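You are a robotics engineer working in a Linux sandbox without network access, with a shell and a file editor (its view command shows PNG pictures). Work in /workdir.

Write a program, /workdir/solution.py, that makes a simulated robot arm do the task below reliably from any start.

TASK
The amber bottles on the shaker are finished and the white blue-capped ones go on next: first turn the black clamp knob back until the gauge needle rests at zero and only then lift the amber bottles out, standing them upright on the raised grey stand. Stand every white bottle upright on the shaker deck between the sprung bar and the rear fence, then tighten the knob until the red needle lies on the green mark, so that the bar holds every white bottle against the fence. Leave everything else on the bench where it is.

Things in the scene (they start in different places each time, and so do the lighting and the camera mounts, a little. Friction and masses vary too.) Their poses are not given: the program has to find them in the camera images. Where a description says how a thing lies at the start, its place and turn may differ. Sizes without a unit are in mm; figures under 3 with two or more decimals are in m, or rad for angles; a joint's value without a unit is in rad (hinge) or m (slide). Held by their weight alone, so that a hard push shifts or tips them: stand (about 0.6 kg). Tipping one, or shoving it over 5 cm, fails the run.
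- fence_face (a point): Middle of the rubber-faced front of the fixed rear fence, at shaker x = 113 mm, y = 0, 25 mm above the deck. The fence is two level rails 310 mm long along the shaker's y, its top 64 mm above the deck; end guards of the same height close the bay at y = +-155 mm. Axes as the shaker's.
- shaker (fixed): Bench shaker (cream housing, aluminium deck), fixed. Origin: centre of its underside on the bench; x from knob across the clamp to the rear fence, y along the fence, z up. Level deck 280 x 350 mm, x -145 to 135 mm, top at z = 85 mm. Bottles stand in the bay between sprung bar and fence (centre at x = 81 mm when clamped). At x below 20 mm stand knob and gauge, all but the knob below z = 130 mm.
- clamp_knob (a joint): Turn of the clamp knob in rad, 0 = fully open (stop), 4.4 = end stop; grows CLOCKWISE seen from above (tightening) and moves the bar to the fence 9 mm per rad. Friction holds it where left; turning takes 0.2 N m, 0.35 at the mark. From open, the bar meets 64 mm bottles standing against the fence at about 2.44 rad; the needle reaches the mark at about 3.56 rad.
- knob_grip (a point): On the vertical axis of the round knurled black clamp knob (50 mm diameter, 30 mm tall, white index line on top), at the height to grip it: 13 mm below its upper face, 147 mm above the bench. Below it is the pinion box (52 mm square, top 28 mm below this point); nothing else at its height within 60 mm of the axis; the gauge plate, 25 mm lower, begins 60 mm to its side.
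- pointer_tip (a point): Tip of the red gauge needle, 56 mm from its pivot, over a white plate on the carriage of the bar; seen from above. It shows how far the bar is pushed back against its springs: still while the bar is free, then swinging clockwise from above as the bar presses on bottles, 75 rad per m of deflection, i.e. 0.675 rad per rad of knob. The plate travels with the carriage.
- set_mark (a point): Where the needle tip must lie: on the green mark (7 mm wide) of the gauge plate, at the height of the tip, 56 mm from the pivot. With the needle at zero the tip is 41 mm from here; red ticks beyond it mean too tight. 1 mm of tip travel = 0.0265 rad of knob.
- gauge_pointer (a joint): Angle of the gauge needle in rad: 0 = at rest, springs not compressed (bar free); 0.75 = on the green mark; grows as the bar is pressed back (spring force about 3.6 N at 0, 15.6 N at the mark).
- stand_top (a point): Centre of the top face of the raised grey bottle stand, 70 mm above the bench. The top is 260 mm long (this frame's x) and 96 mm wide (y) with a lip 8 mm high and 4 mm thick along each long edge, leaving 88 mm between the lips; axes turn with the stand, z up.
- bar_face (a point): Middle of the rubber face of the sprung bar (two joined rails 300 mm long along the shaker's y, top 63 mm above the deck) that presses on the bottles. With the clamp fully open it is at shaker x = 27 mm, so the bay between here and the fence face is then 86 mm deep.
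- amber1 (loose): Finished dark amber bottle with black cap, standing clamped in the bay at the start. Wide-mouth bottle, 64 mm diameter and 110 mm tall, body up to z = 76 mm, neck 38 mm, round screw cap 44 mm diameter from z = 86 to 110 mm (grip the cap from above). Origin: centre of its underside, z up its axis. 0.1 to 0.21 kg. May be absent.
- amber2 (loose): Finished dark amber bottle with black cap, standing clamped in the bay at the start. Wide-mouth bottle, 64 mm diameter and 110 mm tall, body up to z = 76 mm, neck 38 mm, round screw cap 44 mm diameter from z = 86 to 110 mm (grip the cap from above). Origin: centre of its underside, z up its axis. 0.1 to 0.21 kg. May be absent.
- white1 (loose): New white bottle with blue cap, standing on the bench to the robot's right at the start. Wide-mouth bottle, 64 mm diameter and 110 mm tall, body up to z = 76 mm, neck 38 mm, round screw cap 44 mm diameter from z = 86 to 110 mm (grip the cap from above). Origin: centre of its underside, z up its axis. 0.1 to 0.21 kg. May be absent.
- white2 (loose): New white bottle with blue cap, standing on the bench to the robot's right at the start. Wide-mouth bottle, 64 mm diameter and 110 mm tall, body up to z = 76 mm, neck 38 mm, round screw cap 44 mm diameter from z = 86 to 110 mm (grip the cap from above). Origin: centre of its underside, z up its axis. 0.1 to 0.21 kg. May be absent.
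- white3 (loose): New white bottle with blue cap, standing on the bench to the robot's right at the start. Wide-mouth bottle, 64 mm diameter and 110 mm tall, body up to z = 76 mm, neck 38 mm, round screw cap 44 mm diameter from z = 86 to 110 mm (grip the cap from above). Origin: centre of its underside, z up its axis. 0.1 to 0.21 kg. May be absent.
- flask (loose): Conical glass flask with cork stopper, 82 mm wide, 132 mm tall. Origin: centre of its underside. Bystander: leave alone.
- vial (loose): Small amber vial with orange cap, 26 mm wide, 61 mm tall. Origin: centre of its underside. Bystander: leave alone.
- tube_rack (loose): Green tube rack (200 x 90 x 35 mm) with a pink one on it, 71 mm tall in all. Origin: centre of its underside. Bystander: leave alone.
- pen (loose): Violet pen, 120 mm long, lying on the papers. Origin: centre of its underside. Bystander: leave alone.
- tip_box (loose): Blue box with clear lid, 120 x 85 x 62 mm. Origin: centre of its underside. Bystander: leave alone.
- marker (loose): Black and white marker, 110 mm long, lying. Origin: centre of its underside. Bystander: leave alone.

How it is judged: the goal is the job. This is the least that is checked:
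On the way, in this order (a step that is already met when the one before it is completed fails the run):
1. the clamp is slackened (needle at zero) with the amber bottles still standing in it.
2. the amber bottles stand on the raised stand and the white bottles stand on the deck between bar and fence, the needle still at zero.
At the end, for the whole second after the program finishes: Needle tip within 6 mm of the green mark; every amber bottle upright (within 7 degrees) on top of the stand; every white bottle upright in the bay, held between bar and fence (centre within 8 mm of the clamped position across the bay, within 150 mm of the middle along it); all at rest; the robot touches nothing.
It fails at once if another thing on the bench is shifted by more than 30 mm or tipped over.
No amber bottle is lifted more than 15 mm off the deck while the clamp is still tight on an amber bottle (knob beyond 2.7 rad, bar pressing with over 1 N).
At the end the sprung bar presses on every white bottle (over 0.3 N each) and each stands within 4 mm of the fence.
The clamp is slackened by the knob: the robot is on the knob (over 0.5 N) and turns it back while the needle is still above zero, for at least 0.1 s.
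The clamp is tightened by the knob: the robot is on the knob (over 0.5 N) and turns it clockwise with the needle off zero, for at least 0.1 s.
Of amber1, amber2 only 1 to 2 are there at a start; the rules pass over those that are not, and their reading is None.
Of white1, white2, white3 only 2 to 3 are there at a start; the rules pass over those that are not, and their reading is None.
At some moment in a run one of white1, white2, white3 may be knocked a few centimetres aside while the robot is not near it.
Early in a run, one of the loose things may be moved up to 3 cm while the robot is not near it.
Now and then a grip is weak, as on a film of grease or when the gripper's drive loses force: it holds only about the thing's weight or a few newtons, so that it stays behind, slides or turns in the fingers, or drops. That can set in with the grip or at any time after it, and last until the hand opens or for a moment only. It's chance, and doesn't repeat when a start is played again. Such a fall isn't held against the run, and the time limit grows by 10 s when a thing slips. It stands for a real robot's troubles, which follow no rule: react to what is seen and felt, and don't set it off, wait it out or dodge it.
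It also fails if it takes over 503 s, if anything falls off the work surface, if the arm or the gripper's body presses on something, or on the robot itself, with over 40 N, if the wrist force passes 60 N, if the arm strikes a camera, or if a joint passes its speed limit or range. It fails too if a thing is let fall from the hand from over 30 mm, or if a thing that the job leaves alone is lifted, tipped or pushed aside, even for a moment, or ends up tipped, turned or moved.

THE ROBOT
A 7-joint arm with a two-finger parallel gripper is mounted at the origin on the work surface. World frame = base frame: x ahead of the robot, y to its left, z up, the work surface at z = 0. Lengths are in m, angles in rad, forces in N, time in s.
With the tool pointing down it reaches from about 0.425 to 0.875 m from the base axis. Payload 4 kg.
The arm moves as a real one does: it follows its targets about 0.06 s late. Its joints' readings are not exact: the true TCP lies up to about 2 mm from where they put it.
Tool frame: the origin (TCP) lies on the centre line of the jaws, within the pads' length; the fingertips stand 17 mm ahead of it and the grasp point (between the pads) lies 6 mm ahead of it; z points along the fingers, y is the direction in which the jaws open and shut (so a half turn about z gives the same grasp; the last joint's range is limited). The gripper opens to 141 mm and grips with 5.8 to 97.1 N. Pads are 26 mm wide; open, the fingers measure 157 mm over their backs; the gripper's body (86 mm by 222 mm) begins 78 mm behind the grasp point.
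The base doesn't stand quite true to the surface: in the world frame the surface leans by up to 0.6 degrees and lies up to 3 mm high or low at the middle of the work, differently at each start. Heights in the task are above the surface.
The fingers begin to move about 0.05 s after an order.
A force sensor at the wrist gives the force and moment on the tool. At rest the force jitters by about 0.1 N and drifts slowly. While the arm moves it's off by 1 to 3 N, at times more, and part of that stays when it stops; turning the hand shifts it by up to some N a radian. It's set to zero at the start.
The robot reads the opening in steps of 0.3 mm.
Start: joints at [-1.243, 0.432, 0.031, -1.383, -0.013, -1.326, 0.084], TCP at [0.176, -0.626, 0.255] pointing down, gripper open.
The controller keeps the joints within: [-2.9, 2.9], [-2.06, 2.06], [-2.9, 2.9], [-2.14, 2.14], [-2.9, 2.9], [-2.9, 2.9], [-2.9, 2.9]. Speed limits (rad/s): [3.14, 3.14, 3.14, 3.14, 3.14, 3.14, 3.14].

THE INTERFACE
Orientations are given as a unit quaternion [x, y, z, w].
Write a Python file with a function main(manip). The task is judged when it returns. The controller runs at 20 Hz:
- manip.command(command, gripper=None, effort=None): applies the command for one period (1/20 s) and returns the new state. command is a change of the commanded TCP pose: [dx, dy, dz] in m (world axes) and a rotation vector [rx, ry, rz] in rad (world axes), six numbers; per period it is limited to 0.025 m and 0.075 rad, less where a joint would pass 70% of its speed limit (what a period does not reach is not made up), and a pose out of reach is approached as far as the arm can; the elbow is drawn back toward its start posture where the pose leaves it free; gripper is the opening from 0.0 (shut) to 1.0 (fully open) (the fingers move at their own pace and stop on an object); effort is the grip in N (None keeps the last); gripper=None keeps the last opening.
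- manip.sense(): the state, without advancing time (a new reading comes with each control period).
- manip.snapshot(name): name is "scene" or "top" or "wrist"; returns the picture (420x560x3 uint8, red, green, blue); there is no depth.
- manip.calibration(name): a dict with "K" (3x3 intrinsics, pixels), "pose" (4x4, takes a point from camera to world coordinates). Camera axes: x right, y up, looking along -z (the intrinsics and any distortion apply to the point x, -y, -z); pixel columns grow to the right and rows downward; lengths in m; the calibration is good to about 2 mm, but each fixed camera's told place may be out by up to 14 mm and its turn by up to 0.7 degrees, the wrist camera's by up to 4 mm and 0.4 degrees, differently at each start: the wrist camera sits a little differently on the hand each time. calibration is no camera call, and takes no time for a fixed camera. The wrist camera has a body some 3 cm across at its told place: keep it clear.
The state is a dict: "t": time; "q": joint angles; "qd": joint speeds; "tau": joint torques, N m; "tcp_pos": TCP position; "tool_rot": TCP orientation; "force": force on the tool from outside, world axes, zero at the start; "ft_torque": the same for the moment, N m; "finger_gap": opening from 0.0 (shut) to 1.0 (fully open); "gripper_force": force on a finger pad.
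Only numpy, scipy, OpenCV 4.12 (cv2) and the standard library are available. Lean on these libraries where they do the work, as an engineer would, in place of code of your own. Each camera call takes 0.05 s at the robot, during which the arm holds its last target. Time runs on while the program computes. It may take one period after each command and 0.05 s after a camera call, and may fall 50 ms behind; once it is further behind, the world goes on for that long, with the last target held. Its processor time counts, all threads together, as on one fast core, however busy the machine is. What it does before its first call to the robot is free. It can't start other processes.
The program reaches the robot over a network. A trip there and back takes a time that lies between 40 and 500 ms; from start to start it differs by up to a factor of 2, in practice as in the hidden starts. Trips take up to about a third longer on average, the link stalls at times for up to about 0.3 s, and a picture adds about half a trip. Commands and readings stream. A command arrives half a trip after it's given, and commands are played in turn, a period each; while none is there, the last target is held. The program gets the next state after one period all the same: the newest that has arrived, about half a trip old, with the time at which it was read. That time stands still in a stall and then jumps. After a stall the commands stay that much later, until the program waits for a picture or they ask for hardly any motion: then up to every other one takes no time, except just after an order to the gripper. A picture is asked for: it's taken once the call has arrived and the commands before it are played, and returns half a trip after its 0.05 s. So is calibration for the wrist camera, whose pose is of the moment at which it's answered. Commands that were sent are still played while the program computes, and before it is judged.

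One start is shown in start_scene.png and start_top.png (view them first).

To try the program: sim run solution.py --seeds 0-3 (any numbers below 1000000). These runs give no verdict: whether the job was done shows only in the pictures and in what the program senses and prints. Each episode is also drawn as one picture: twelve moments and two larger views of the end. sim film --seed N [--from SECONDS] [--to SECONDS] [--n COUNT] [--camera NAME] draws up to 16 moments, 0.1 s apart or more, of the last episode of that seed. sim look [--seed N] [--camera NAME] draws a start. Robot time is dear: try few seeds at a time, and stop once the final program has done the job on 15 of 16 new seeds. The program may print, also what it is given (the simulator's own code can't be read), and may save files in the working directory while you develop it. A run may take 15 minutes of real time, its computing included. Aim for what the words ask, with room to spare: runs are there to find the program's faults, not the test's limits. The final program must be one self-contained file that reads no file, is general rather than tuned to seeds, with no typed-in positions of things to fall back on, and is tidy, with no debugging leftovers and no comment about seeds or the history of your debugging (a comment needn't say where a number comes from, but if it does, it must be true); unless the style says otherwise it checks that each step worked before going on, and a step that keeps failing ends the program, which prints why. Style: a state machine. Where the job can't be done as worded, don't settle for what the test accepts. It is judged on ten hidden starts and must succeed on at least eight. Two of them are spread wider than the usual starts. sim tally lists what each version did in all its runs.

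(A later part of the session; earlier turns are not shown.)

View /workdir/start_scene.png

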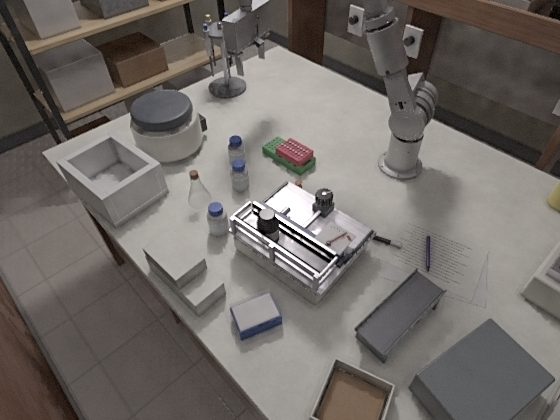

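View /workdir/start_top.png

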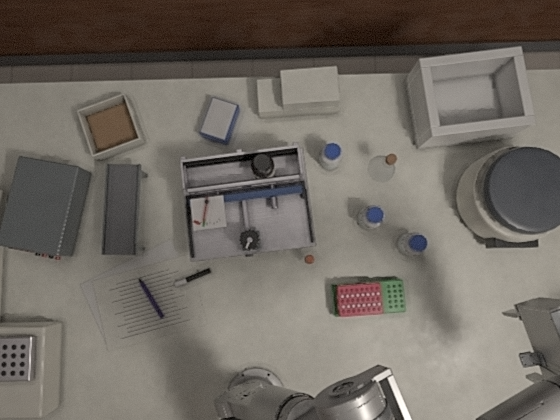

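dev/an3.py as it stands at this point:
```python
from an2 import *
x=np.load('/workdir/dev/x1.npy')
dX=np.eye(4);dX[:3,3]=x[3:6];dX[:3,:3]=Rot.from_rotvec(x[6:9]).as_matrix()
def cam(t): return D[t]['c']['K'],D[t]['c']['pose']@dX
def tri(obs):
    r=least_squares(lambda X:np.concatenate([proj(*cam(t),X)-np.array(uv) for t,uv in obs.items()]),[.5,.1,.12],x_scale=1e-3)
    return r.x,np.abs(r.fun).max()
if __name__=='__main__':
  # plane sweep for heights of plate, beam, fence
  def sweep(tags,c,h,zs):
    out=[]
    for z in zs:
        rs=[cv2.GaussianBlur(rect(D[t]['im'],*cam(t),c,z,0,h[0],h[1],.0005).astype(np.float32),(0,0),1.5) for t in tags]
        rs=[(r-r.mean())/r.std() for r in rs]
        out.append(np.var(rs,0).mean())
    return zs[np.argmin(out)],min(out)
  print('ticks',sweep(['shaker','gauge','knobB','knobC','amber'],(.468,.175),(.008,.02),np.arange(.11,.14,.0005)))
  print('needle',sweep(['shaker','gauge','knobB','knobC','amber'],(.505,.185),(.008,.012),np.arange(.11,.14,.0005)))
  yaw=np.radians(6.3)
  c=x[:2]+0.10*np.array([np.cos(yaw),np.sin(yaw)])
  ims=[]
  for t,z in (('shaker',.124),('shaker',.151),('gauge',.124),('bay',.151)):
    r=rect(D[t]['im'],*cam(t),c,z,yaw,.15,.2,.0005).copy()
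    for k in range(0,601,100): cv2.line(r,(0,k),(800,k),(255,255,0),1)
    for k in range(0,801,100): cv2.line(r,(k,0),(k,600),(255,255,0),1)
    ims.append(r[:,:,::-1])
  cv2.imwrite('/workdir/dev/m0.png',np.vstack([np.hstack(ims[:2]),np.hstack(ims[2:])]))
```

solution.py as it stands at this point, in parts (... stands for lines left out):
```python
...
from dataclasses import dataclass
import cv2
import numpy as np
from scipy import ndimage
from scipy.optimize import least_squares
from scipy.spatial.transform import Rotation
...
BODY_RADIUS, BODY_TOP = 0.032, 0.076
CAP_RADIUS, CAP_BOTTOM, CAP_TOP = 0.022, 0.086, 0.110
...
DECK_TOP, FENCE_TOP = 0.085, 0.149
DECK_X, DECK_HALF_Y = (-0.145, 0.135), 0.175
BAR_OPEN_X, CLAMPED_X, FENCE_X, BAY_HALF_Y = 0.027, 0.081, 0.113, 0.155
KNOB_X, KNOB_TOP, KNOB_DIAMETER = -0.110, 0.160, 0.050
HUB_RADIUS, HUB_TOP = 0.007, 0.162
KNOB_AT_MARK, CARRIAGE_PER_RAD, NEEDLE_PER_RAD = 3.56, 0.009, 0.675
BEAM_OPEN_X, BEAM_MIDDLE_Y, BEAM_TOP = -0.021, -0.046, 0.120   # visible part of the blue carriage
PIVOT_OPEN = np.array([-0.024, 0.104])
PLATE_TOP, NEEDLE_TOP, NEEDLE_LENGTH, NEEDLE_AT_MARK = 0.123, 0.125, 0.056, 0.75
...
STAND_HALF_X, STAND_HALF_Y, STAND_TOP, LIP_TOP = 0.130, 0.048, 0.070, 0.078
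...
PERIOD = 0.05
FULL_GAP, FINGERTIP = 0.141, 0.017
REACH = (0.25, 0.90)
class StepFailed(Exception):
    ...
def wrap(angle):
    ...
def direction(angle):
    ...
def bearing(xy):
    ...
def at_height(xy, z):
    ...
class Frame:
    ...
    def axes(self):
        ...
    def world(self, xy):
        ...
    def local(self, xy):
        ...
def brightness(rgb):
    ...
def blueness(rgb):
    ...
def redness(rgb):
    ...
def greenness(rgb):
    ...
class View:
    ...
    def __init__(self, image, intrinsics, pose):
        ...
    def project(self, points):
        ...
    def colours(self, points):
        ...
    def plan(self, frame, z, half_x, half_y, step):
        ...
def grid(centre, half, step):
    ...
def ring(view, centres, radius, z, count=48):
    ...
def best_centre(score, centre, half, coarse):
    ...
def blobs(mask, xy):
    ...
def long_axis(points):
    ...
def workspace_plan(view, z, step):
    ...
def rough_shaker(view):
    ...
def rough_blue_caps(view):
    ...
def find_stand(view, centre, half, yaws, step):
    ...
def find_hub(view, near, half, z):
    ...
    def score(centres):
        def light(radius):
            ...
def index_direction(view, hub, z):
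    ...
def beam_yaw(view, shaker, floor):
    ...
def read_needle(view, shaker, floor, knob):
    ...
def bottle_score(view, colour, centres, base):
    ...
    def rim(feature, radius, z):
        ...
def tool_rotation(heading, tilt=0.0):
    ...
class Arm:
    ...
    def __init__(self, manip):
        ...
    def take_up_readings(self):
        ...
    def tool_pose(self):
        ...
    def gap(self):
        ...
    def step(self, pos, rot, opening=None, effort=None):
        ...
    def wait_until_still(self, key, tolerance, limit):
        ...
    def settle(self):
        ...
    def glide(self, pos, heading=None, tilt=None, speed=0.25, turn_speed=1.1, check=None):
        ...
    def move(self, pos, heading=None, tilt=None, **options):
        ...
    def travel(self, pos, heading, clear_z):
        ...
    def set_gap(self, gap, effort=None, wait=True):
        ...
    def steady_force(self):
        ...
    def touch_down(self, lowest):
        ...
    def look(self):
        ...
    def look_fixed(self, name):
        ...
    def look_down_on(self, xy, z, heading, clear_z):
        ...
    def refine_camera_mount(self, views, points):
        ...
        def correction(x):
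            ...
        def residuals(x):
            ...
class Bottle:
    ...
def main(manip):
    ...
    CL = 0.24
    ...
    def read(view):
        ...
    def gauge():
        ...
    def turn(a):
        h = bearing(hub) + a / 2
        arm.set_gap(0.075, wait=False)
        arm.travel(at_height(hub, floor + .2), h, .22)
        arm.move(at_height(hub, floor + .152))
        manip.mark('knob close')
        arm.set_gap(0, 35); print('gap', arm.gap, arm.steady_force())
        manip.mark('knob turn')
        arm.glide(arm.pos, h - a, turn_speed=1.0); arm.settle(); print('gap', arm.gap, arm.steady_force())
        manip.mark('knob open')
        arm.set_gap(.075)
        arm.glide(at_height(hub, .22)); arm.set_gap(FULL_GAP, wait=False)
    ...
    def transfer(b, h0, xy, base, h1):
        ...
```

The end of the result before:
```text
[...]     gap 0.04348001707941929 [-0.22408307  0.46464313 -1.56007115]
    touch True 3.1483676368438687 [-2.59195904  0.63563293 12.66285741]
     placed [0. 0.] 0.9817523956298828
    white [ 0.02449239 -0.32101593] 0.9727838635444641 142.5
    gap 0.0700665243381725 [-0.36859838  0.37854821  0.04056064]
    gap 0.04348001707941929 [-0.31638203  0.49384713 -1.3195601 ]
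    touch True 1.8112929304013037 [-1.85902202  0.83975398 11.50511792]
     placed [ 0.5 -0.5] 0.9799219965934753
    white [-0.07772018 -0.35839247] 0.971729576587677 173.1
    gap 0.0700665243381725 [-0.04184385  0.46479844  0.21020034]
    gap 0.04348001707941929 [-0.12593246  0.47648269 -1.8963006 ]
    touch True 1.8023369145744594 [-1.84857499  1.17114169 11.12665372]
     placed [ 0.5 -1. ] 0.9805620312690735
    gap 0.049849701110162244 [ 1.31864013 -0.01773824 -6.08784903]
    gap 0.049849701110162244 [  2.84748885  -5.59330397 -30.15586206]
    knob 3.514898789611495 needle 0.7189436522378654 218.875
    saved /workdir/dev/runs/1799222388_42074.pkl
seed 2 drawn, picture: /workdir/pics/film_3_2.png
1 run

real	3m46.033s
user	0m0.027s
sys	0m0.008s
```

View /workdir/pics/film_3_2.png

```bash
cd /workdir/dev; cat > sheet.py <<'E'
import pickle,sys,cv2,numpy as np,glob
def load(k): 
    f=sorted(glob.glob('/workdir/dev/runs/*.pkl'))
    return pickle.load(open(f[int(k)] if len(k)<4 else [x for x in f if k in x][0],'rb'))
if __name__=='__main__':
    d=load(sys.argv[1]);a,b=int(sys.argv[2]),int(sys.argv[3]);n=int(sys.argv[4]) if len(sys.argv)>4 else 4
    ims=[cv2.putText(p['im'][:(340 if p['cam']=='wrist' else 340),:,::-1].copy(),'%d t=%.1f'%(i,p['st']['t']),(5,20),0,.6,(0,255,255),2) for i,p in enumerate(d['pics'])][a:b]
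    while len(ims)%n: ims.append(ims[0]*0)
    cv2.imwrite('/workdir/dev/m0.png',np.vstack([np.hstack(ims[i:i+n]) for i in range(0,len(ims),n)]));print(len(d['pics']))
E
python3 sheet.py 0 5 25
python3 - <<'E'
from sheet import *
np.set_printoptions(precision=2,suppress=True,linewidth=170)
d=load('0');L=d['log'];M=d['marks'];print(M)
cmd=np.cumsum([l[0][:3] for l in L],0)
def show(a,b,k=1):
    for i in range(a,b,k):
        s=L[i][3];print(i,'%.2f'%s['t'],(cmd[i]-cmd[a])*1000,(s['tcp_pos']-L[a][3]['tcp_pos'])*1000,s['force'],s['ft_torque'],'%.1f %.1f'%(s['finger_gap']*141,s['gripper_force']),'%.2f'%s['q'][6])
ks=[i for t,i in M if t=='knob close'];show(ks[1],ks[1]+190,4)
print();i=[i for t,i in M if t=='close'][0];show(i,i+50,1)
print();i=[i for t,i in M if t=='touch'][1];show(i,i+60,1)
E
```

View /workdir/dev/m0.png

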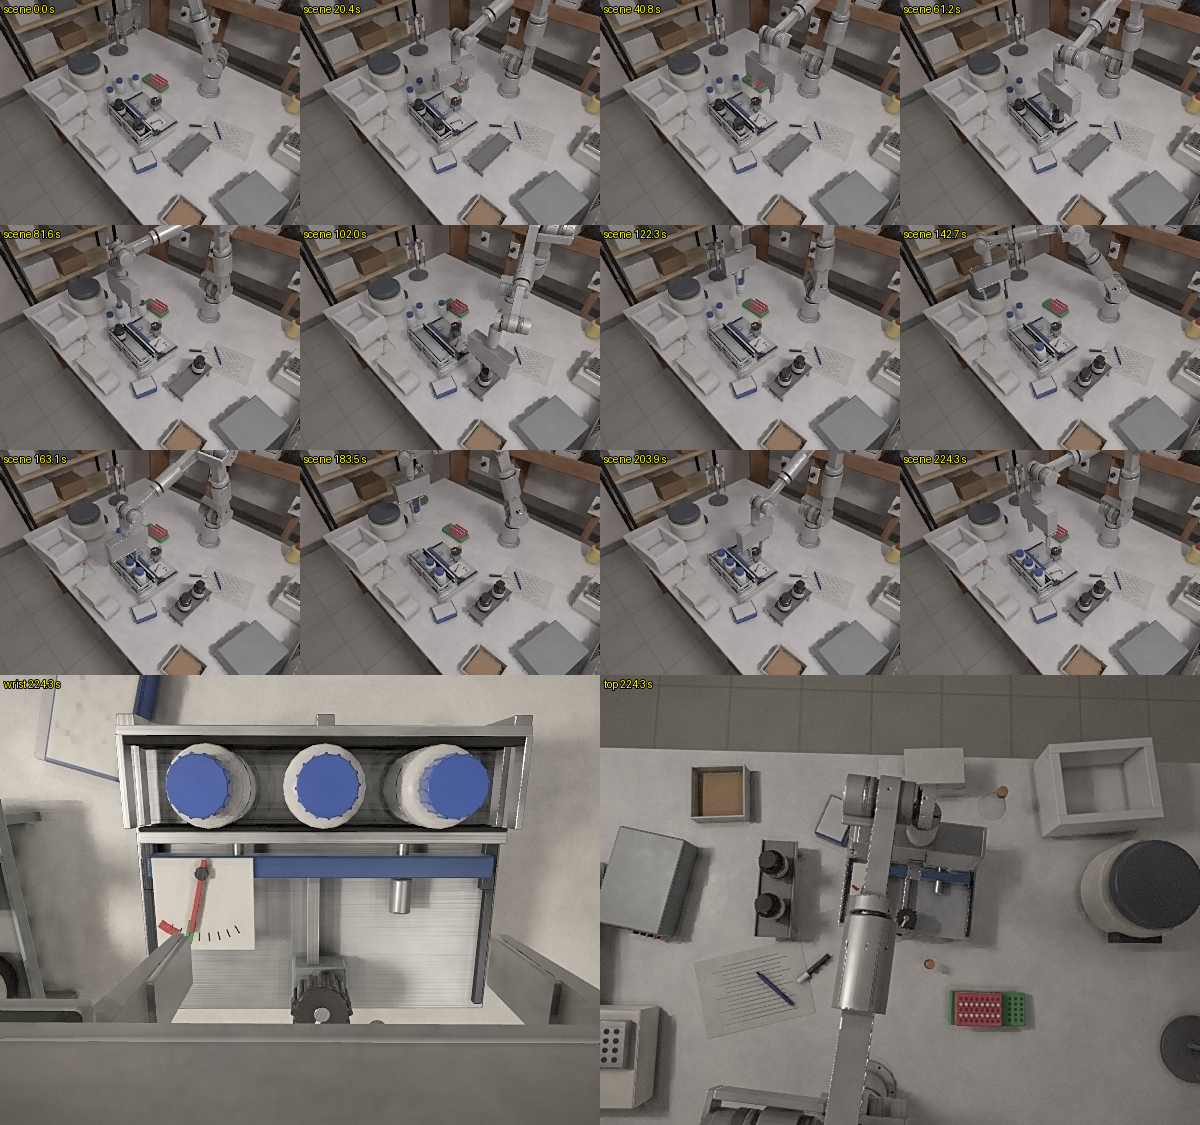

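```text
39
[('knob close', 432), ('knob turn', 456), ('knob open', 596), ('close', 915), ('lift', 933), ('touch', 1133), ('open', 1219), ('close', 1449), ('lift', 1466), ('touch', 1653), ('open', 1716), ('close', 1955), ('lift', 1979), ('touch', 2162), ('open', 2240), ('close', 2475), ('lift', 2491), ('touch', 2658), ('open', 2732), ('close', 2991), ('lift', 3007), ('touch', 3175), ('open', 3249), ('knob close', 3465), ('knob turn', 3490), ('knob open', 3634)]
3465 204.15 [0. 0. 0.] [0. 0. 0.] [-0.18  0.69 -0.03] [ 0.04 -0.01  0.01] 75.1 0.0 -1.61
3469 204.38 [0. 0. 0.] [-0.31  0.04 -0.17] [-0.17  0.76  0.11] [ 0.04 -0.    0.01] 75.1 0.0 -1.61
3473 204.53 [0. 0. 0.] [-0.53  0.06 -0.39] [-0.32  0.5   0.2 ] [ 0.04 -0.02  0.01] 75.1 0.0 -1.61
3477 204.78 [0. 0. 0.] [-0.82  0.09 -0.58] [-0.3   0.45  0.09] [ 0.04 -0.02  0.01] 70.1 0.0 -1.61
3481 204.97 [0. 0. 0.] [-0.21  0.05 -0.63] [ 1.8   0.1  -3.17] [-0.02 -0.53  0.01] 49.8 35.0 -1.61
3485 205.18 [0. 0. 0.] [-0.19  0.05 -0.61] [ 1.17 -0.01 -4.57] [-0.07 -0.27  0.02] 49.8 35.0 -1.61
3489 205.38 [0. 0. 0.] [-0.19  0.05 -0.58] [ 1.68 -0.07 -7.42] [-0.13 -0.41  0.01] 49.8 35.0 -1.61
3493 205.57 [0. 0. 0.] [-0.19  0.05 -0.55] [ 2.05 -0.49 -9.95] [-0.19 -0.56  0.01] 49.8 35.0 -1.61
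3497 205.75 [0. 0. 0.] [-0.19  0.05 -0.52] [  2.98  -0.5  -12.16] [-0.2  -0.68  0.01] 49.8 35.0 -1.62
3501 205.98 [0. 0. 0.] [-0.19  0.05 -0.49] [  3.39  -0.93 -14.72] [-0.23 -0.82  0.01] 49.8 35.0 -1.62
3505 206.17 [0. 0. 0.] [-0.2   0.05 -0.47] [  3.66  -0.79 -16.86] [-0.24 -0.91  0.02] 49.8 35.0 -1.62
3509 206.31 [0. 0. 0.] [-0.2   0.05 -0.45] [  3.9   -0.81 -18.36] [-0.27 -1.    0.03] 49.8 35.0 -1.62
3513 206.55 [0. 0. 0.] [-0.18  0.05 -0.42] [  4.53  -0.96 -20.94] [-0.35 -1.09  0.22] 49.8 35.0 -1.60
3517 206.74 [0. 0. 0.] [-0.17  0.05 -0.42] [  4.46  -1.06 -20.53] [-0.37 -1.11  0.23] 49.8 35.0 -1.57
3521 206.97 [0. 0. 0.] [-0.14  0.05 -0.42] [  4.98  -0.82 -21.3 ] [-0.36 -1.09  0.23] 49.8 35.0 -1.52
3525 207.16 [0. 0. 0.] [-0.11  0.04 -0.43] [  5.01  -1.25 -21.19] [-0.36 -1.06  0.24] 49.8 35.0 -1.46
3529 207.34 [0. 0. 0.] [-0.08  0.03 -0.43] [  4.84  -1.54 -21.26] [-0.33 -1.04  0.23] 49.8 35.0 -1.39
3533 207.53 [0. 0. 0.] [-0.04  0.02 -0.43] [  5.48  -0.96 -21.57] [-0.3  -1.08  0.23] 49.8 34.9 -1.30
3537 207.78 [0. 0. 0.] [ 0.03 -0.02 -0.44] [  5.74  -1.03 -21.78] [-0.22 -1.07  0.23] 49.8 34.9 -1.15
3541 207.97 [0. 0. 0.] [ 0.08 -0.05 -0.44] [  6.51  -1.11 -21.17] [-0.13 -1.08  0.23] 49.8 34.9 -1.03
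3545 208.18 [0. 0. 0.] [ 0.15 -0.1  -0.45] [  6.11  -1.19 -21.5 ] [ 0.01 -1.11  0.24] 49.8 34.9 -0.87
3549 208.31 [0. 0. 0.] [ 0.18 -0.14 -0.46] [  6.56  -2.35 -21.95] [ 0.1  -1.14  0.22] 49.8 34.9 -0.76
3553 208.57 [0. 0. 0.] [ 0.26 -0.24 -0.47] [  6.58  -1.5  -22.5 ] [ 0.31 -1.22  0.24] 49.8 34.9 -0.54
3557 208.75 [0. 0. 0.] [ 0.3  -0.33 -0.48] [  6.85  -1.19 -22.46] [ 0.45 -1.31  0.22] 49.8 34.9 -0.38
3561 208.96 [0. 0. 0.] [ 0.34 -0.44 -0.5 ] [  6.89  -1.06 -23.04] [ 0.58 -1.44  0.23] 49.8 34.9 -0.18
3565 209.17 [0. 0. 0.] [ 0.36 -0.56 -0.51] [  6.77  -1.41 -22.53] [ 0.63 -1.57  0.24] 49.8 34.9 0.01
3569 209.36 [0. 0. 0.] [ 0.36 -0.67 -0.53] [  5.95  -1.31 -22.57] [ 0.64 -1.66  0.23] 49.8 34.9 0.20
3573 209.57 [0. 0. 0.] [ 0.31 -0.79 -0.48] [  4.94  -0.97 -22.6 ] [ 0.46 -1.69  0.23] 49.8 35.0 0.40
3577 209.77 [0. 0. 0.] [ 0.27 -0.88 -0.5 ] [  4.63  -1.67 -22.98] [ 0.39 -1.73  0.23] 49.8 35.0 0.57
3581 209.97 [0. 0. 0.] [ 0.21 -0.96 -0.51] [  4.56  -1.6  -22.58] [ 0.27 -1.75  0.26] 49.8 35.0 0.75
3585 210.07 [0. 0. 0.] [ 0.18 -0.99 -0.52] [  3.91  -0.88 -23.12] [ 0.22 -1.75  0.26] 49.8 35.0 0.83
3589 210.32 [0. 0. 0.] [ 0.09 -1.05 -0.54] [  4.61  -1.95 -22.36] [ 0.07 -1.72  0.28] 49.8 35.0 1.01
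3593 210.56 [0. 0. 0.] [ 0.01 -1.09 -0.56] [  3.92  -1.4  -22.64] [-0.05 -1.68  0.3 ] 49.8 35.0 1.17
3597 210.76 [0. 0. 0.] [-0.05 -1.11 -0.57] [  4.13  -1.13 -23.02] [-0.12 -1.64  0.31] 49.8 35.0 1.29
3601 210.97 [0. 0. 0.] [-0.12 -1.11 -0.57] [  3.41  -1.37 -22.3 ] [-0.18 -1.58  0.32] 49.8 35.0 1.40
3605 211.16 [0. 0. 0.] [-0.16 -1.11 -0.58] [  3.63  -1.52 -22.48] [-0.22 -1.55  0.33] 49.8 35.0 1.47
3609 211.37 [0. 0. 0.] [-0.2  -1.11 -0.58] [  3.74  -2.32 -22.72] [-0.25 -1.52  0.33] 49.8 35.0 1.54
3613 211.57 [0. 0. 0.] [-0.22 -1.09 -0.62] [  3.31  -1.77 -18.5 ] [-0.25 -1.43  0.33] 49.8 35.0 1.59
3617 211.73 [0. 0. 0.] [-0.2  -1.06 -0.61] [  1.18  -2.02 -17.54] [-0.28 -1.09  0.33] 49.8 35.0 1.62
3621 211.97 [0. 0. 0.] [-0.2  -0.99 -0.44] [  2.33  -5.19 -29.21] [-1.11 -1.18  0.34] 49.8 35.0 1.65
3625 212.15 [0. 0. 0.] [-0.22 -0.98 -0.42] [  2.72  -5.79 -30.27] [-1.18 -1.38  0.35] 49.8 35.0 1.66
3629 212.36 [0. 0. 0.] [-0.22 -0.98 -0.41] [  2.96  -5.61 -30.19] [-1.18 -1.39  0.34] 49.8 35.0 1.67
3633 212.52 [0. 0. 0.] [-0.22 -0.98 -0.4 ] [  2.78  -5.74 -30.03] [-1.16 -1.38  0.35] 49.8 35.0 1.67
3637 212.77 [0. 0. 0.] [-0.23 -0.97 -0.39] [  2.85  -5.56 -29.88] [-1.14 -1.38  0.34] 49.8 35.0 1.68
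3641 212.97 [0. 0. 0.] [-0.23 -0.97 -0.39] [  2.92  -5.51 -29.93] [-1.13 -1.37  0.35] 49.8 35.0 1.68
3645 213.12 [0. 0. 0.] [-0.23 -0.97 -0.38] [  2.68  -5.58 -29.54] [-1.13 -1.36  0.35] 49.8 35.0 1.68
3649 213.32 [0.   0.   2.93] [1.5  1.68 2.58] [-0.11  0.09  0.66] [ 0.02  0.02 -0.  ] 66.5 0.0 1.69
3653 213.57 [ 0.    0.   23.92] [1.63 1.32 1.67] [ 0.31 -0.07 -0.39] [ 0.02  0.01 -0.  ] 75.1 0.0 1.69

915 53.38 [0. 0. 0.] [0. 0. 0.] [-0.01  0.42  0.1 ] [ 0.02 -0.01  0.01] 70.1 0.0 0.12
916 53.42 [0. 0. 0.] [-0.06  0.01 -0.11] [ 0.27  0.47 -0.02] [ 0.03 -0.02  0.01] 70.1 0.0 0.12
917 53.47 [0. 0. 0.] [-0.11  0.01 -0.23] [ 0.2   0.28 -0.06] [ 0.03 -0.02  0.  ] 70.1 0.0 0.12
918 53.54 [0. 0. 0.] [-0.16  0.01 -0.38] [ 0.08  0.71 -0.24] [ 0.03 -0.03  0.  ] 70.1 0.0 0.12
919 53.59 [0. 0. 0.] [-0.19  0.01 -0.47] [-0.08  0.19  0.11] [ 0.03 -0.02 -0.  ] 70.1 0.0 0.12
920 53.64 [0. 0. 0.] [-0.21  0.01 -0.56] [-0.08  0.54  0.07] [ 0.02 -0.02 -0.  ] 70.1 0.0 0.12
921 53.69 [0. 0. 0.] [-0.23  0.02 -0.64] [0.03 0.65 0.22] [ 0.03 -0.03 -0.01] 70.1 0.0 0.12
922 53.74 [0. 0. 0.] [-0.24  0.02 -0.72] [0.08 0.39 0.15] [ 0.03 -0.03 -0.  ] 70.1 0.0 0.12
923 53.79 [0. 0. 0.] [-0.26  0.02 -0.8 ] [ 0.1   0.42 -0.32] [ 0.03 -0.03  0.  ] 70.1 0.0 0.12
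924 53.81 [0. 0. 0.] [-0.27  0.01 -0.82] [0.11 0.52 0.04] [ 0.02 -0.02  0.  ] 70.1 0.0 0.12
925 53.81 [0. 0. 0.] [-0.27  0.01 -0.82] [0.11 0.52 0.04] [ 0.02 -0.02  0.  ] 70.1 0.0 0.12
926 53.86 [0. 0. 0.] [-0.2   0.02 -0.9 ] [-0.09  0.46 -0.05] [ 0.03 -0.02  0.01] 70.1 0.0 0.12
927 53.91 [0. 0. 0.] [-0.17  0.02 -0.97] [ 0.1   0.45 -0.06] [ 0.04 -0.03 -0.01] 70.1 0.0 0.12
928 54.02 [0. 0. 0.] [-0.2   0.02 -1.13] [0.09 0.5  0.1 ] [ 0.02 -0.02 -0.01] 61.2 0.0 0.12
929 54.02 [0. 0. 0.] [-0.2   0.02 -1.13] [0.09 0.5  0.1 ] [ 0.02 -0.02 -0.01] 61.2 0.0 0.12
930 54.08 [0. 0. 0.] [-0.21  0.02 -1.2 ] [-0.07  0.5   0.02] [ 0.03 -0.02 -0.01] 54.6 0.0 0.12
931 54.12 [0. 0. 0.] [-0.22  0.02 -1.27] [-0.03  0.34  0.22] [ 0.03 -0.03 -0.01] 47.6 0.0 0.12
932 54.24 [0. 0. 0.] [-0.22 -0.08 -1.27] [-0.05  0.13  0.14] [ 0.03 -0.   -0.01] 43.5 40.0 0.12
933 55.08 [-0.03  0.    0.23] [-0.23  0.05 -0.02] [-0.15  0.44 -1.37] [0.04 0.02 0.  ] 43.5 40.0 0.13
934 55.12 [-0.23  0.02  1.53] [-0.23  0.04 -0.01] [-0.33  0.42 -1.08] [ 0.05  0.02 -0.01] 43.5 40.0 0.13
935 55.17 [-0.63  0.06  4.2 ] [-0.23  0.04 -0.01] [-0.16  0.39 -1.1 ] [ 0.04  0.02 -0.  ] 43.5 40.0 0.13
936 55.23 [-1.18  0.12  7.93] [-0.23  0.05 -0.01] [-0.05  0.36 -1.31] [0.05 0.03 0.01] 43.5 40.0 0.13
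937 55.27 [-1.8   0.18 12.07] [-0.23  0.04 -0.01] [-0.12  0.53 -1.11] [ 0.05  0.03 -0.  ] 43.5 40.0 0.13
938 55.33 [-2.36  0.23 15.8 ] [-0.23  0.04 -0.01] [-0.23  0.33 -1.06] [ 0.04  0.02 -0.01] 43.5 40.0 0.13
939 55.38 [-2.76  0.27 18.47] [-0.23  0.05 -0.01] [-0.18  0.35 -1.24] [0.04 0.02 0.  ] 43.5 40.0 0.13
940 55.43 [-2.95  0.29 19.77] [-0.23  0.04 -0.01] [-0.23  0.36 -1.05] [ 0.04  0.03 -0.  ] 43.5 40.0 0.13
941 55.50 [-2.99  0.29 20.  ] [-0.23  0.04 -0.01] [-0.16  0.47 -1.03] [0.05 0.03 0.01] 43.5 40.0 0.13
942 55.54 [-2.99  0.29 20.  ] [-0.23  0.04 -0.01] [-0.31  0.33 -1.02] [ 0.05  0.03 -0.01] 43.5 40.0 0.13
943 55.56 [-2.99  0.29 20.  ] [-0.23  0.04 -0.01] [-0.21  0.42 -1.18] [ 0.05  0.03 -0.  ] 43.5 40.0 0.13
944 55.61 [-2.99  0.29 20.  ] [-0.23  0.03  0.17] [-0.1   0.35 -1.81] [ 0.03  0.04 -0.  ] 43.5 40.0 0.13
945 55.65 [-2.99  0.29 20.  ] [-0.27  0.02  0.81] [-0.22  0.51 -1.03] [ 0.05  0.03 -0.  ] 43.5 40.0 0.13
946 55.69 [-2.99  0.29 20.  ] [-0.36 -0.02  1.22] [ 0.12  0.51 -1.  ] [ 0.03 -0.01  0.  ] 43.5 40.0 0.13
947 55.74 [-2.99  0.29 20.  ] [-0.97  0.04  1.96] [ 0.9   0.59 -2.13] [ 0.03 -0.16  0.  ] 43.5 40.0 0.13
948 55.84 [-2.99  0.29 20.  ] [-4.27  0.15  8.48] [-0.19  1.1  -0.82] [ 0.02  0.01 -0.  ] 43.5 40.0 0.13
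949 55.87 [-2.99  0.29 20.  ] [-4.64  0.11 10.82] [-0.6   0.67 -0.73] [ 0.03  0.02 -0.01] 43.5 40.0 0.13
950 55.87 [-2.99  0.29 20.  ] [-4.64  0.11 10.82] [-0.6   0.67 -0.73] [ 0.03  0.02 -0.01] 43.5 40.0 0.13
951 55.92 [-2.99  0.29 20.  ] [-4.79  0.06 15.21] [-1.24  0.95 -0.03] [ 0.03  0.   -0.  ] 43.5 40.0 0.13
952 55.97 [-2.99  0.29 20.  ] [-4.36  0.07 18.42] [-0.37  0.19 -0.06] [ 0.03 -0.01 -0.01] 43.5 40.0 0.13
953 56.10 [-2.99  0.29 20.  ] [-2.77  0.33 20.11] [-0.09  0.15 -1.4 ] [ 0.03 -0.01  0.  ] 43.5 40.0 0.13
954 56.15 [-2.99  0.29 20.  ] [-2.54  0.43 20.23] [ 0.27  0.47 -0.91] [ 0.04 -0.05 -0.01] 43.5 40.0 0.13
955 56.20 [-2.99  0.29 20.  ] [-2.77  0.4  20.14] [ 0.14  0.65 -1.23] [ 0.02 -0.02 -0.  ] 43.5 40.0 0.13
956 56.23 [-2.99  0.29 20.  ] [-2.85  0.38 20.11] [ 0.06  0.9  -1.55] [ 0.03 -0.   -0.  ] 43.5 40.0 0.13
957 56.27 [-2.99  0.29 20.  ] [-2.89  0.32 20.21] [-0.35  0.3  -0.99] [ 0.03 -0.03  0.01] 43.5 40.0 0.13
958 56.33 [-2.99  0.29 20.  ] [-3.    0.3  20.11] [-0.12  0.29 -1.54] [ 0.03  0.   -0.  ] 43.5 40.0 0.13
959 57.15 [-2.99  0.29 20.  ] [-2.98  0.31 20.05] [ 0.16  0.22 -1.  ] [ 0.02 -0.02  0.  ] 43.5 40.0 0.13
960 57.22 [-2.99  0.29 20.  ] [-3.03  0.32 20.05] [-0.05  0.69 -1.33] [ 0.04 -0.03  0.  ] 43.5 40.0 0.13
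961 57.27 [-2.99  0.29 20.  ] [-3.12  0.31 20.05] [ 0.1   0.37 -1.01] [ 0.03 -0.01 -0.  ] 43.5 40.0 0.13
962 57.32 [-2.99  0.29 20.  ] [-3.12  0.31 20.05] [ 0.03  0.21 -1.05] [ 0.03 -0.02  0.01] 43.5 40.0 0.13
963 57.37 [-2.99  0.29 20.  ] [-3.11  0.31 20.05] [ 0.22  0.81 -1.14] [ 0.03 -0.03  0.01] 43.5 40.0 0.13
964 57.39 [-2.99  0.29 20.13] [-3.12  0.31 20.05] [-0.02  0.56 -1.03] [ 0.04 -0.02 -0.  ] 43.5 40.0 0.13

1653 98.42 [0. 0. 0.] [0. 0. 0.] [ 0.28  0.31 -1.05] [ 0.04 -0.02 -0.  ] 43.5 40.0 0.52
1654 98.47 [0. 0. 0.] [-0.09 -0.04 -0.02] [ 0.01  0.29 -0.73] [ 0.03 -0.01 -0.01] 43.5 40.0 0.52
1655 98.51 [0. 0. 0.] [-0.12 -0.05 -0.04] [-0.01  0.48 -0.77] [ 0.03 -0.01 -0.  ] 43.5 40.0 0.52
1656 98.56 [0. 0. 0.] [-0.22 -0.1  -0.2 ] [-0.03  0.4  -0.67] [ 0.02  0.   -0.01] 43.5 40.0 0.52
1657 98.61 [0. 0. 0.] [-0.27 -0.11 -0.33] [ 0.47  0.48 -1.22] [ 0.04 -0.02 -0.01] 43.5 40.0 0.52
1658 98.67 [ 0.   0.  -0.6] [-0.36 -0.15 -0.45] [-0.29  0.53 -0.77] [ 0.03 -0.02 -0.  ] 43.5 40.0 0.52
1659 98.72 [ 0.   0.  -1.2] [-0.44 -0.19 -0.54] [-0.1   0.43 -1.09] [ 0.04 -0.02  0.  ] 43.5 40.0 0.52
1660 98.80 [ 0.   0.  -1.8] [-0.54 -0.24 -0.66] [ 0.17  0.62 -1.05] [ 0.04 -0.02 -0.01] 43.5 40.0 0.52
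1661 98.86 [ 0.   0.  -2.4] [-0.62 -0.28 -0.74] [-0.06  0.39 -1.18] [ 0.04 -0.01 -0.  ] 43.5 40.0 0.52
1662 98.91 [ 0.  0. -3.] [-0.68 -0.31 -0.81] [-0.19  0.44 -0.87] [ 0.03 -0.01 -0.  ] 43.5 40.0 0.52
1663 98.95 [ 0.   0.  -3.6] [-0.73 -0.33 -0.85] [-0.26  0.5  -0.69] [ 0.03 -0.03 -0.  ] 43.5 40.0 0.52
1664 99.00 [ 0.    0.   -3.65] [-0.79 -0.36 -0.91] [-0.02  0.31 -0.79] [ 0.03 -0.02 -0.01] 43.5 40.0 0.52
1665 99.05 [ 0.   0.  -3.7] [-0.84 -0.39 -0.96] [-0.15  0.24 -0.91] [ 0.03 -0.02  0.  ] 43.5 40.0 0.52
1666 99.11 [ 0.    0.   -3.75] [-0.91 -0.42 -1.02] [-0.03  0.54 -1.14] [ 0.03 -0.02  0.  ] 43.5 40.0 0.52
1667 99.16 [ 0.    0.   -3.81] [-0.96 -0.45 -1.07] [-0.06  0.4  -1.16] [ 0.03 -0.01  0.  ] 43.5 40.0 0.52
1668 99.19 [ 0.    0.   -3.87] [-0.92 -0.42 -1.06] [ 0.08  0.39 -1.17] [ 0.05 -0.02  0.  ] 43.5 40.0 0.52
1669 99.24 [ 0.    0.   -3.87] [-0.89 -0.44 -1.22] [-0.17  0.61 -0.52] [0.02 0.   0.01] 43.5 40.0 0.52
1670 99.30 [ 0.    0.   -4.01] [-0.57 -0.28 -1.68] [-0.27  0.43 -1.13] [ 0.04 -0.03 -0.01] 43.5 40.0 0.52
1671 99.35 [ 0.    0.   -4.47] [-0.25 -0.1  -2.04] [-0.19  0.47 -0.78] [ 0.03 -0.02  0.  ] 43.5 40.0 0.52
1672 99.41 [ 0.    0.   -4.83] [ 0.11  0.09 -2.46] [ 0.03  0.48 -1.06] [ 0.04 -0.02 -0.  ] 43.5 40.0 0.52
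1673 99.46 [ 0.    0.   -5.25] [ 0.42  0.25 -2.81] [ 0.06  0.14 -0.98] [ 0.03 -0.01  0.01] 43.5 40.0 0.52
1674 99.51 [ 0.   0.  -5.6] [ 0.65  0.37 -3.13] [ 0.02  0.49 -1.35] [ 0.04 -0.04 -0.  ] 43.5 40.0 0.52
1675 99.56 [ 0.    0.   -5.92] [ 0.66  0.38 -3.24] [-0.12  0.61 -1.2 ] [ 0.03 -0.01 -0.  ] 43.5 40.0 0.52
1676 99.60 [ 0.    0.   -6.03] [ 0.67  0.37 -3.26] [ 0.06  0.4  -0.95] [ 0.04 -0.02 -0.  ] 43.5 40.0 0.52
1677 99.65 [ 0.    0.   -6.06] [ 0.66  0.35 -3.32] [ 0.03  0.5  -1.12] [ 0.03 -0.02 -0.  ] 43.5 40.0 0.52
1678 99.70 [ 0.    0.   -6.11] [ 0.65  0.34 -3.37] [-0.23  0.33 -1.2 ] [ 0.03 -0.02 -0.  ] 43.5 40.0 0.52
1679 99.76 [ 0.    0.   -6.17] [ 0.63  0.34 -3.44] [-0.27  0.39 -0.86] [ 0.03 -0.03  0.  ] 43.5 40.0 0.52
1680 99.81 [ 0.    0.   -6.23] [ 0.61  0.33 -3.49] [-0.1   0.26 -1.2 ] [ 0.03 -0.01 -0.  ] 43.5 40.0 0.52
1681 99.81 [ 0.    0.   -6.28] [ 0.61  0.33 -3.49] [-0.1   0.26 -1.2 ] [ 0.03 -0.01 -0.  ] 43.5 40.0 0.52
1682 99.85 [ 0.    0.   -6.28] [ 0.66  0.35 -3.58] [-0.31  0.39 -0.96] [ 0.02 -0.    0.  ] 43.5 40.0 0.52
1683 99.90 [ 0.    0.   -6.37] [ 0.85  0.44 -3.81] [-0.27  0.33 -0.98] [ 0.04 -0.03  0.  ] 43.5 40.0 0.52
1684 100.02 [ 0.   0.  -6.6] [ 0.73  0.4  -4.86] [ 0.11  0.56 -1.13] [ 0.03 -0.02 -0.01] 43.5 40.0 0.52
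1685 100.04 [ 0.   0.  -7.2] [ 0.63  0.35 -5.13] [-0.19  0.5  -1.25] [ 0.03 -0.01 -0.01] 43.5 40.0 0.52
1686 100.09 [ 0.   0.  -7.8] [ 0.47  0.28 -5.6 ] [ 0.16  0.42 -1.03] [ 0.03 -0.02 -0.  ] 43.5 40.0 0.52
1687 100.16 [ 0.    0.   -8.39] [ 0.29  0.18 -5.96] [-0.4   0.4  -1.32] [ 0.03 -0.01 -0.  ] 43.5 40.0 0.52
1688 100.21 [ 0.    0.   -8.75] [ 0.23  0.15 -6.04] [-0.17  0.34 -0.9 ] [ 0.03 -0.01  0.  ] 43.5 40.0 0.52
1689 100.26 [ 0.    0.   -8.83] [ 0.19  0.12 -6.12] [-0.02  0.33 -1.03] [ 0.04 -0.02  0.  ] 43.5 40.0 0.52
1690 100.31 [ 0.    0.   -8.91] [ 0.14  0.09 -6.21] [-0.13  0.31 -1.2 ] [ 0.03 -0.02  0.  ] 43.5 40.0 0.52
1691 100.35 [ 0.  0. -9.] [ 0.1   0.07 -6.28] [-0.02  0.32 -1.01] [ 0.03 -0.02 -0.  ] 43.5 40.0 0.52
1692 100.38 [ 0.    0.   -9.07] [ 0.08  0.06 -6.34] [-0.14  0.36 -1.21] [ 0.03 -0.02 -0.01] 43.5 40.0 0.52
1693 100.43 [ 0.    0.   -9.13] [ 0.04  0.05 -6.39] [ 0.09  0.34 -1.12] [ 0.03 -0.   -0.01] 43.5 40.0 0.52
1694 100.51 [ 0.    0.   -9.18] [ 0.05  0.04 -6.51] [-0.12  0.31 -1.01] [ 0.03 -0.03 -0.01] 43.5 40.0 0.52
1695 100.56 [ 0.   0.  -9.3] [ 0.07  0.05 -6.78] [-0.01  0.56 -0.9 ] [ 0.04 -0.02 -0.01] 43.5 40.0 0.52
1696 100.59 [ 0.    0.   -9.57] [ 0.08  0.04 -7.12] [ 0.15  0.74 -0.71] [ 0.03 -0.02 -0.  ] 43.5 40.0 0.52
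1697 100.64 [ 0.    0.   -9.92] [-0.01 -0.01 -7.57] [-0.64  0.5   1.95] [0.14 0.05 0.01] 43.5 40.0 0.51
1698 100.71 [  0.     0.   -10.36] [ 0.04 -0.04 -7.62] [-0.43  0.29  4.38] [0.19 0.09 0.  ] 43.5 40.0 0.51
1699 100.76 [  0.     0.   -10.36] [ 0.01 -0.05 -7.65] [-0.25  0.73  5.28] [0.22 0.09 0.  ] 43.5 40.0 0.51
1700 100.81 [  0.     0.   -10.36] [ 0.   -0.05 -7.65] [-0.42  0.46  5.77] [ 0.22  0.11 -0.  ] 43.5 40.0 0.51
1701 100.86 [  0.     0.   -10.36] [-0.01 -0.06 -7.66] [-0.69  0.29  6.11] [0.24 0.11 0.  ] 43.5 40.0 0.51
1702 100.91 [  0.     0.   -10.36] [-0.01 -0.07 -7.67] [-0.38  0.45  6.33] [0.24 0.11 0.01] 43.5 40.0 0.51
1703 100.96 [  0.     0.   -10.36] [-0.02 -0.07 -7.68] [-0.42  0.67  6.27] [0.25 0.12 0.  ] 43.5 40.0 0.51
1704 101.01 [  0.     0.   -10.36] [-0.02 -0.08 -7.68] [-0.84  0.32  7.12] [0.26 0.11 0.  ] 43.5 40.0 0.51
1705 101.05 [  0.     0.   -10.36] [-0.02 -0.08 -7.68] [-0.74  0.49  7.29] [0.27 0.12 0.  ] 43.5 40.0 0.51
1706 101.10 [  0.     0.   -10.36] [-0.03 -0.09 -7.7 ] [-0.95  0.53  7.59] [0.29 0.13 0.  ] 43.5 40.0 0.51
1707 101.16 [  0.     0.   -10.36] [-0.01 -0.1  -7.72] [-0.81  0.55  9.12] [ 0.29  0.19 -0.  ] 43.5 40.0 0.51
1708 101.21 [  0.     0.   -10.36] [ 0.09 -0.12 -7.73] [-1.25  0.35 10.49] [0.26 0.3  0.  ] 43.5 40.0 0.51
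1709 101.22 [  0.     0.   -10.36] [ 0.14 -0.13 -7.74] [-1.39  0.03 10.78] [0.25 0.31 0.01] 43.5 40.0 0.51
1710 101.27 [  0.     0.   -10.36] [ 0.26 -0.18 -7.75] [-1.31 -0.08 11.06] [0.27 0.26 0.06] 43.5 40.0 0.51
1711 101.32 [  0.     0.   -10.36] [ 0.26 -0.19 -7.75] [-1.27  0.03 11.01] [0.27 0.28 0.02] 43.5 40.0 0.51
1712 101.40 [  0.     0.   -10.36] [ 0.25 -0.19 -7.75] [-1.24  0.24 10.55] [0.26 0.26 0.01] 43.5 40.0 0.51
```

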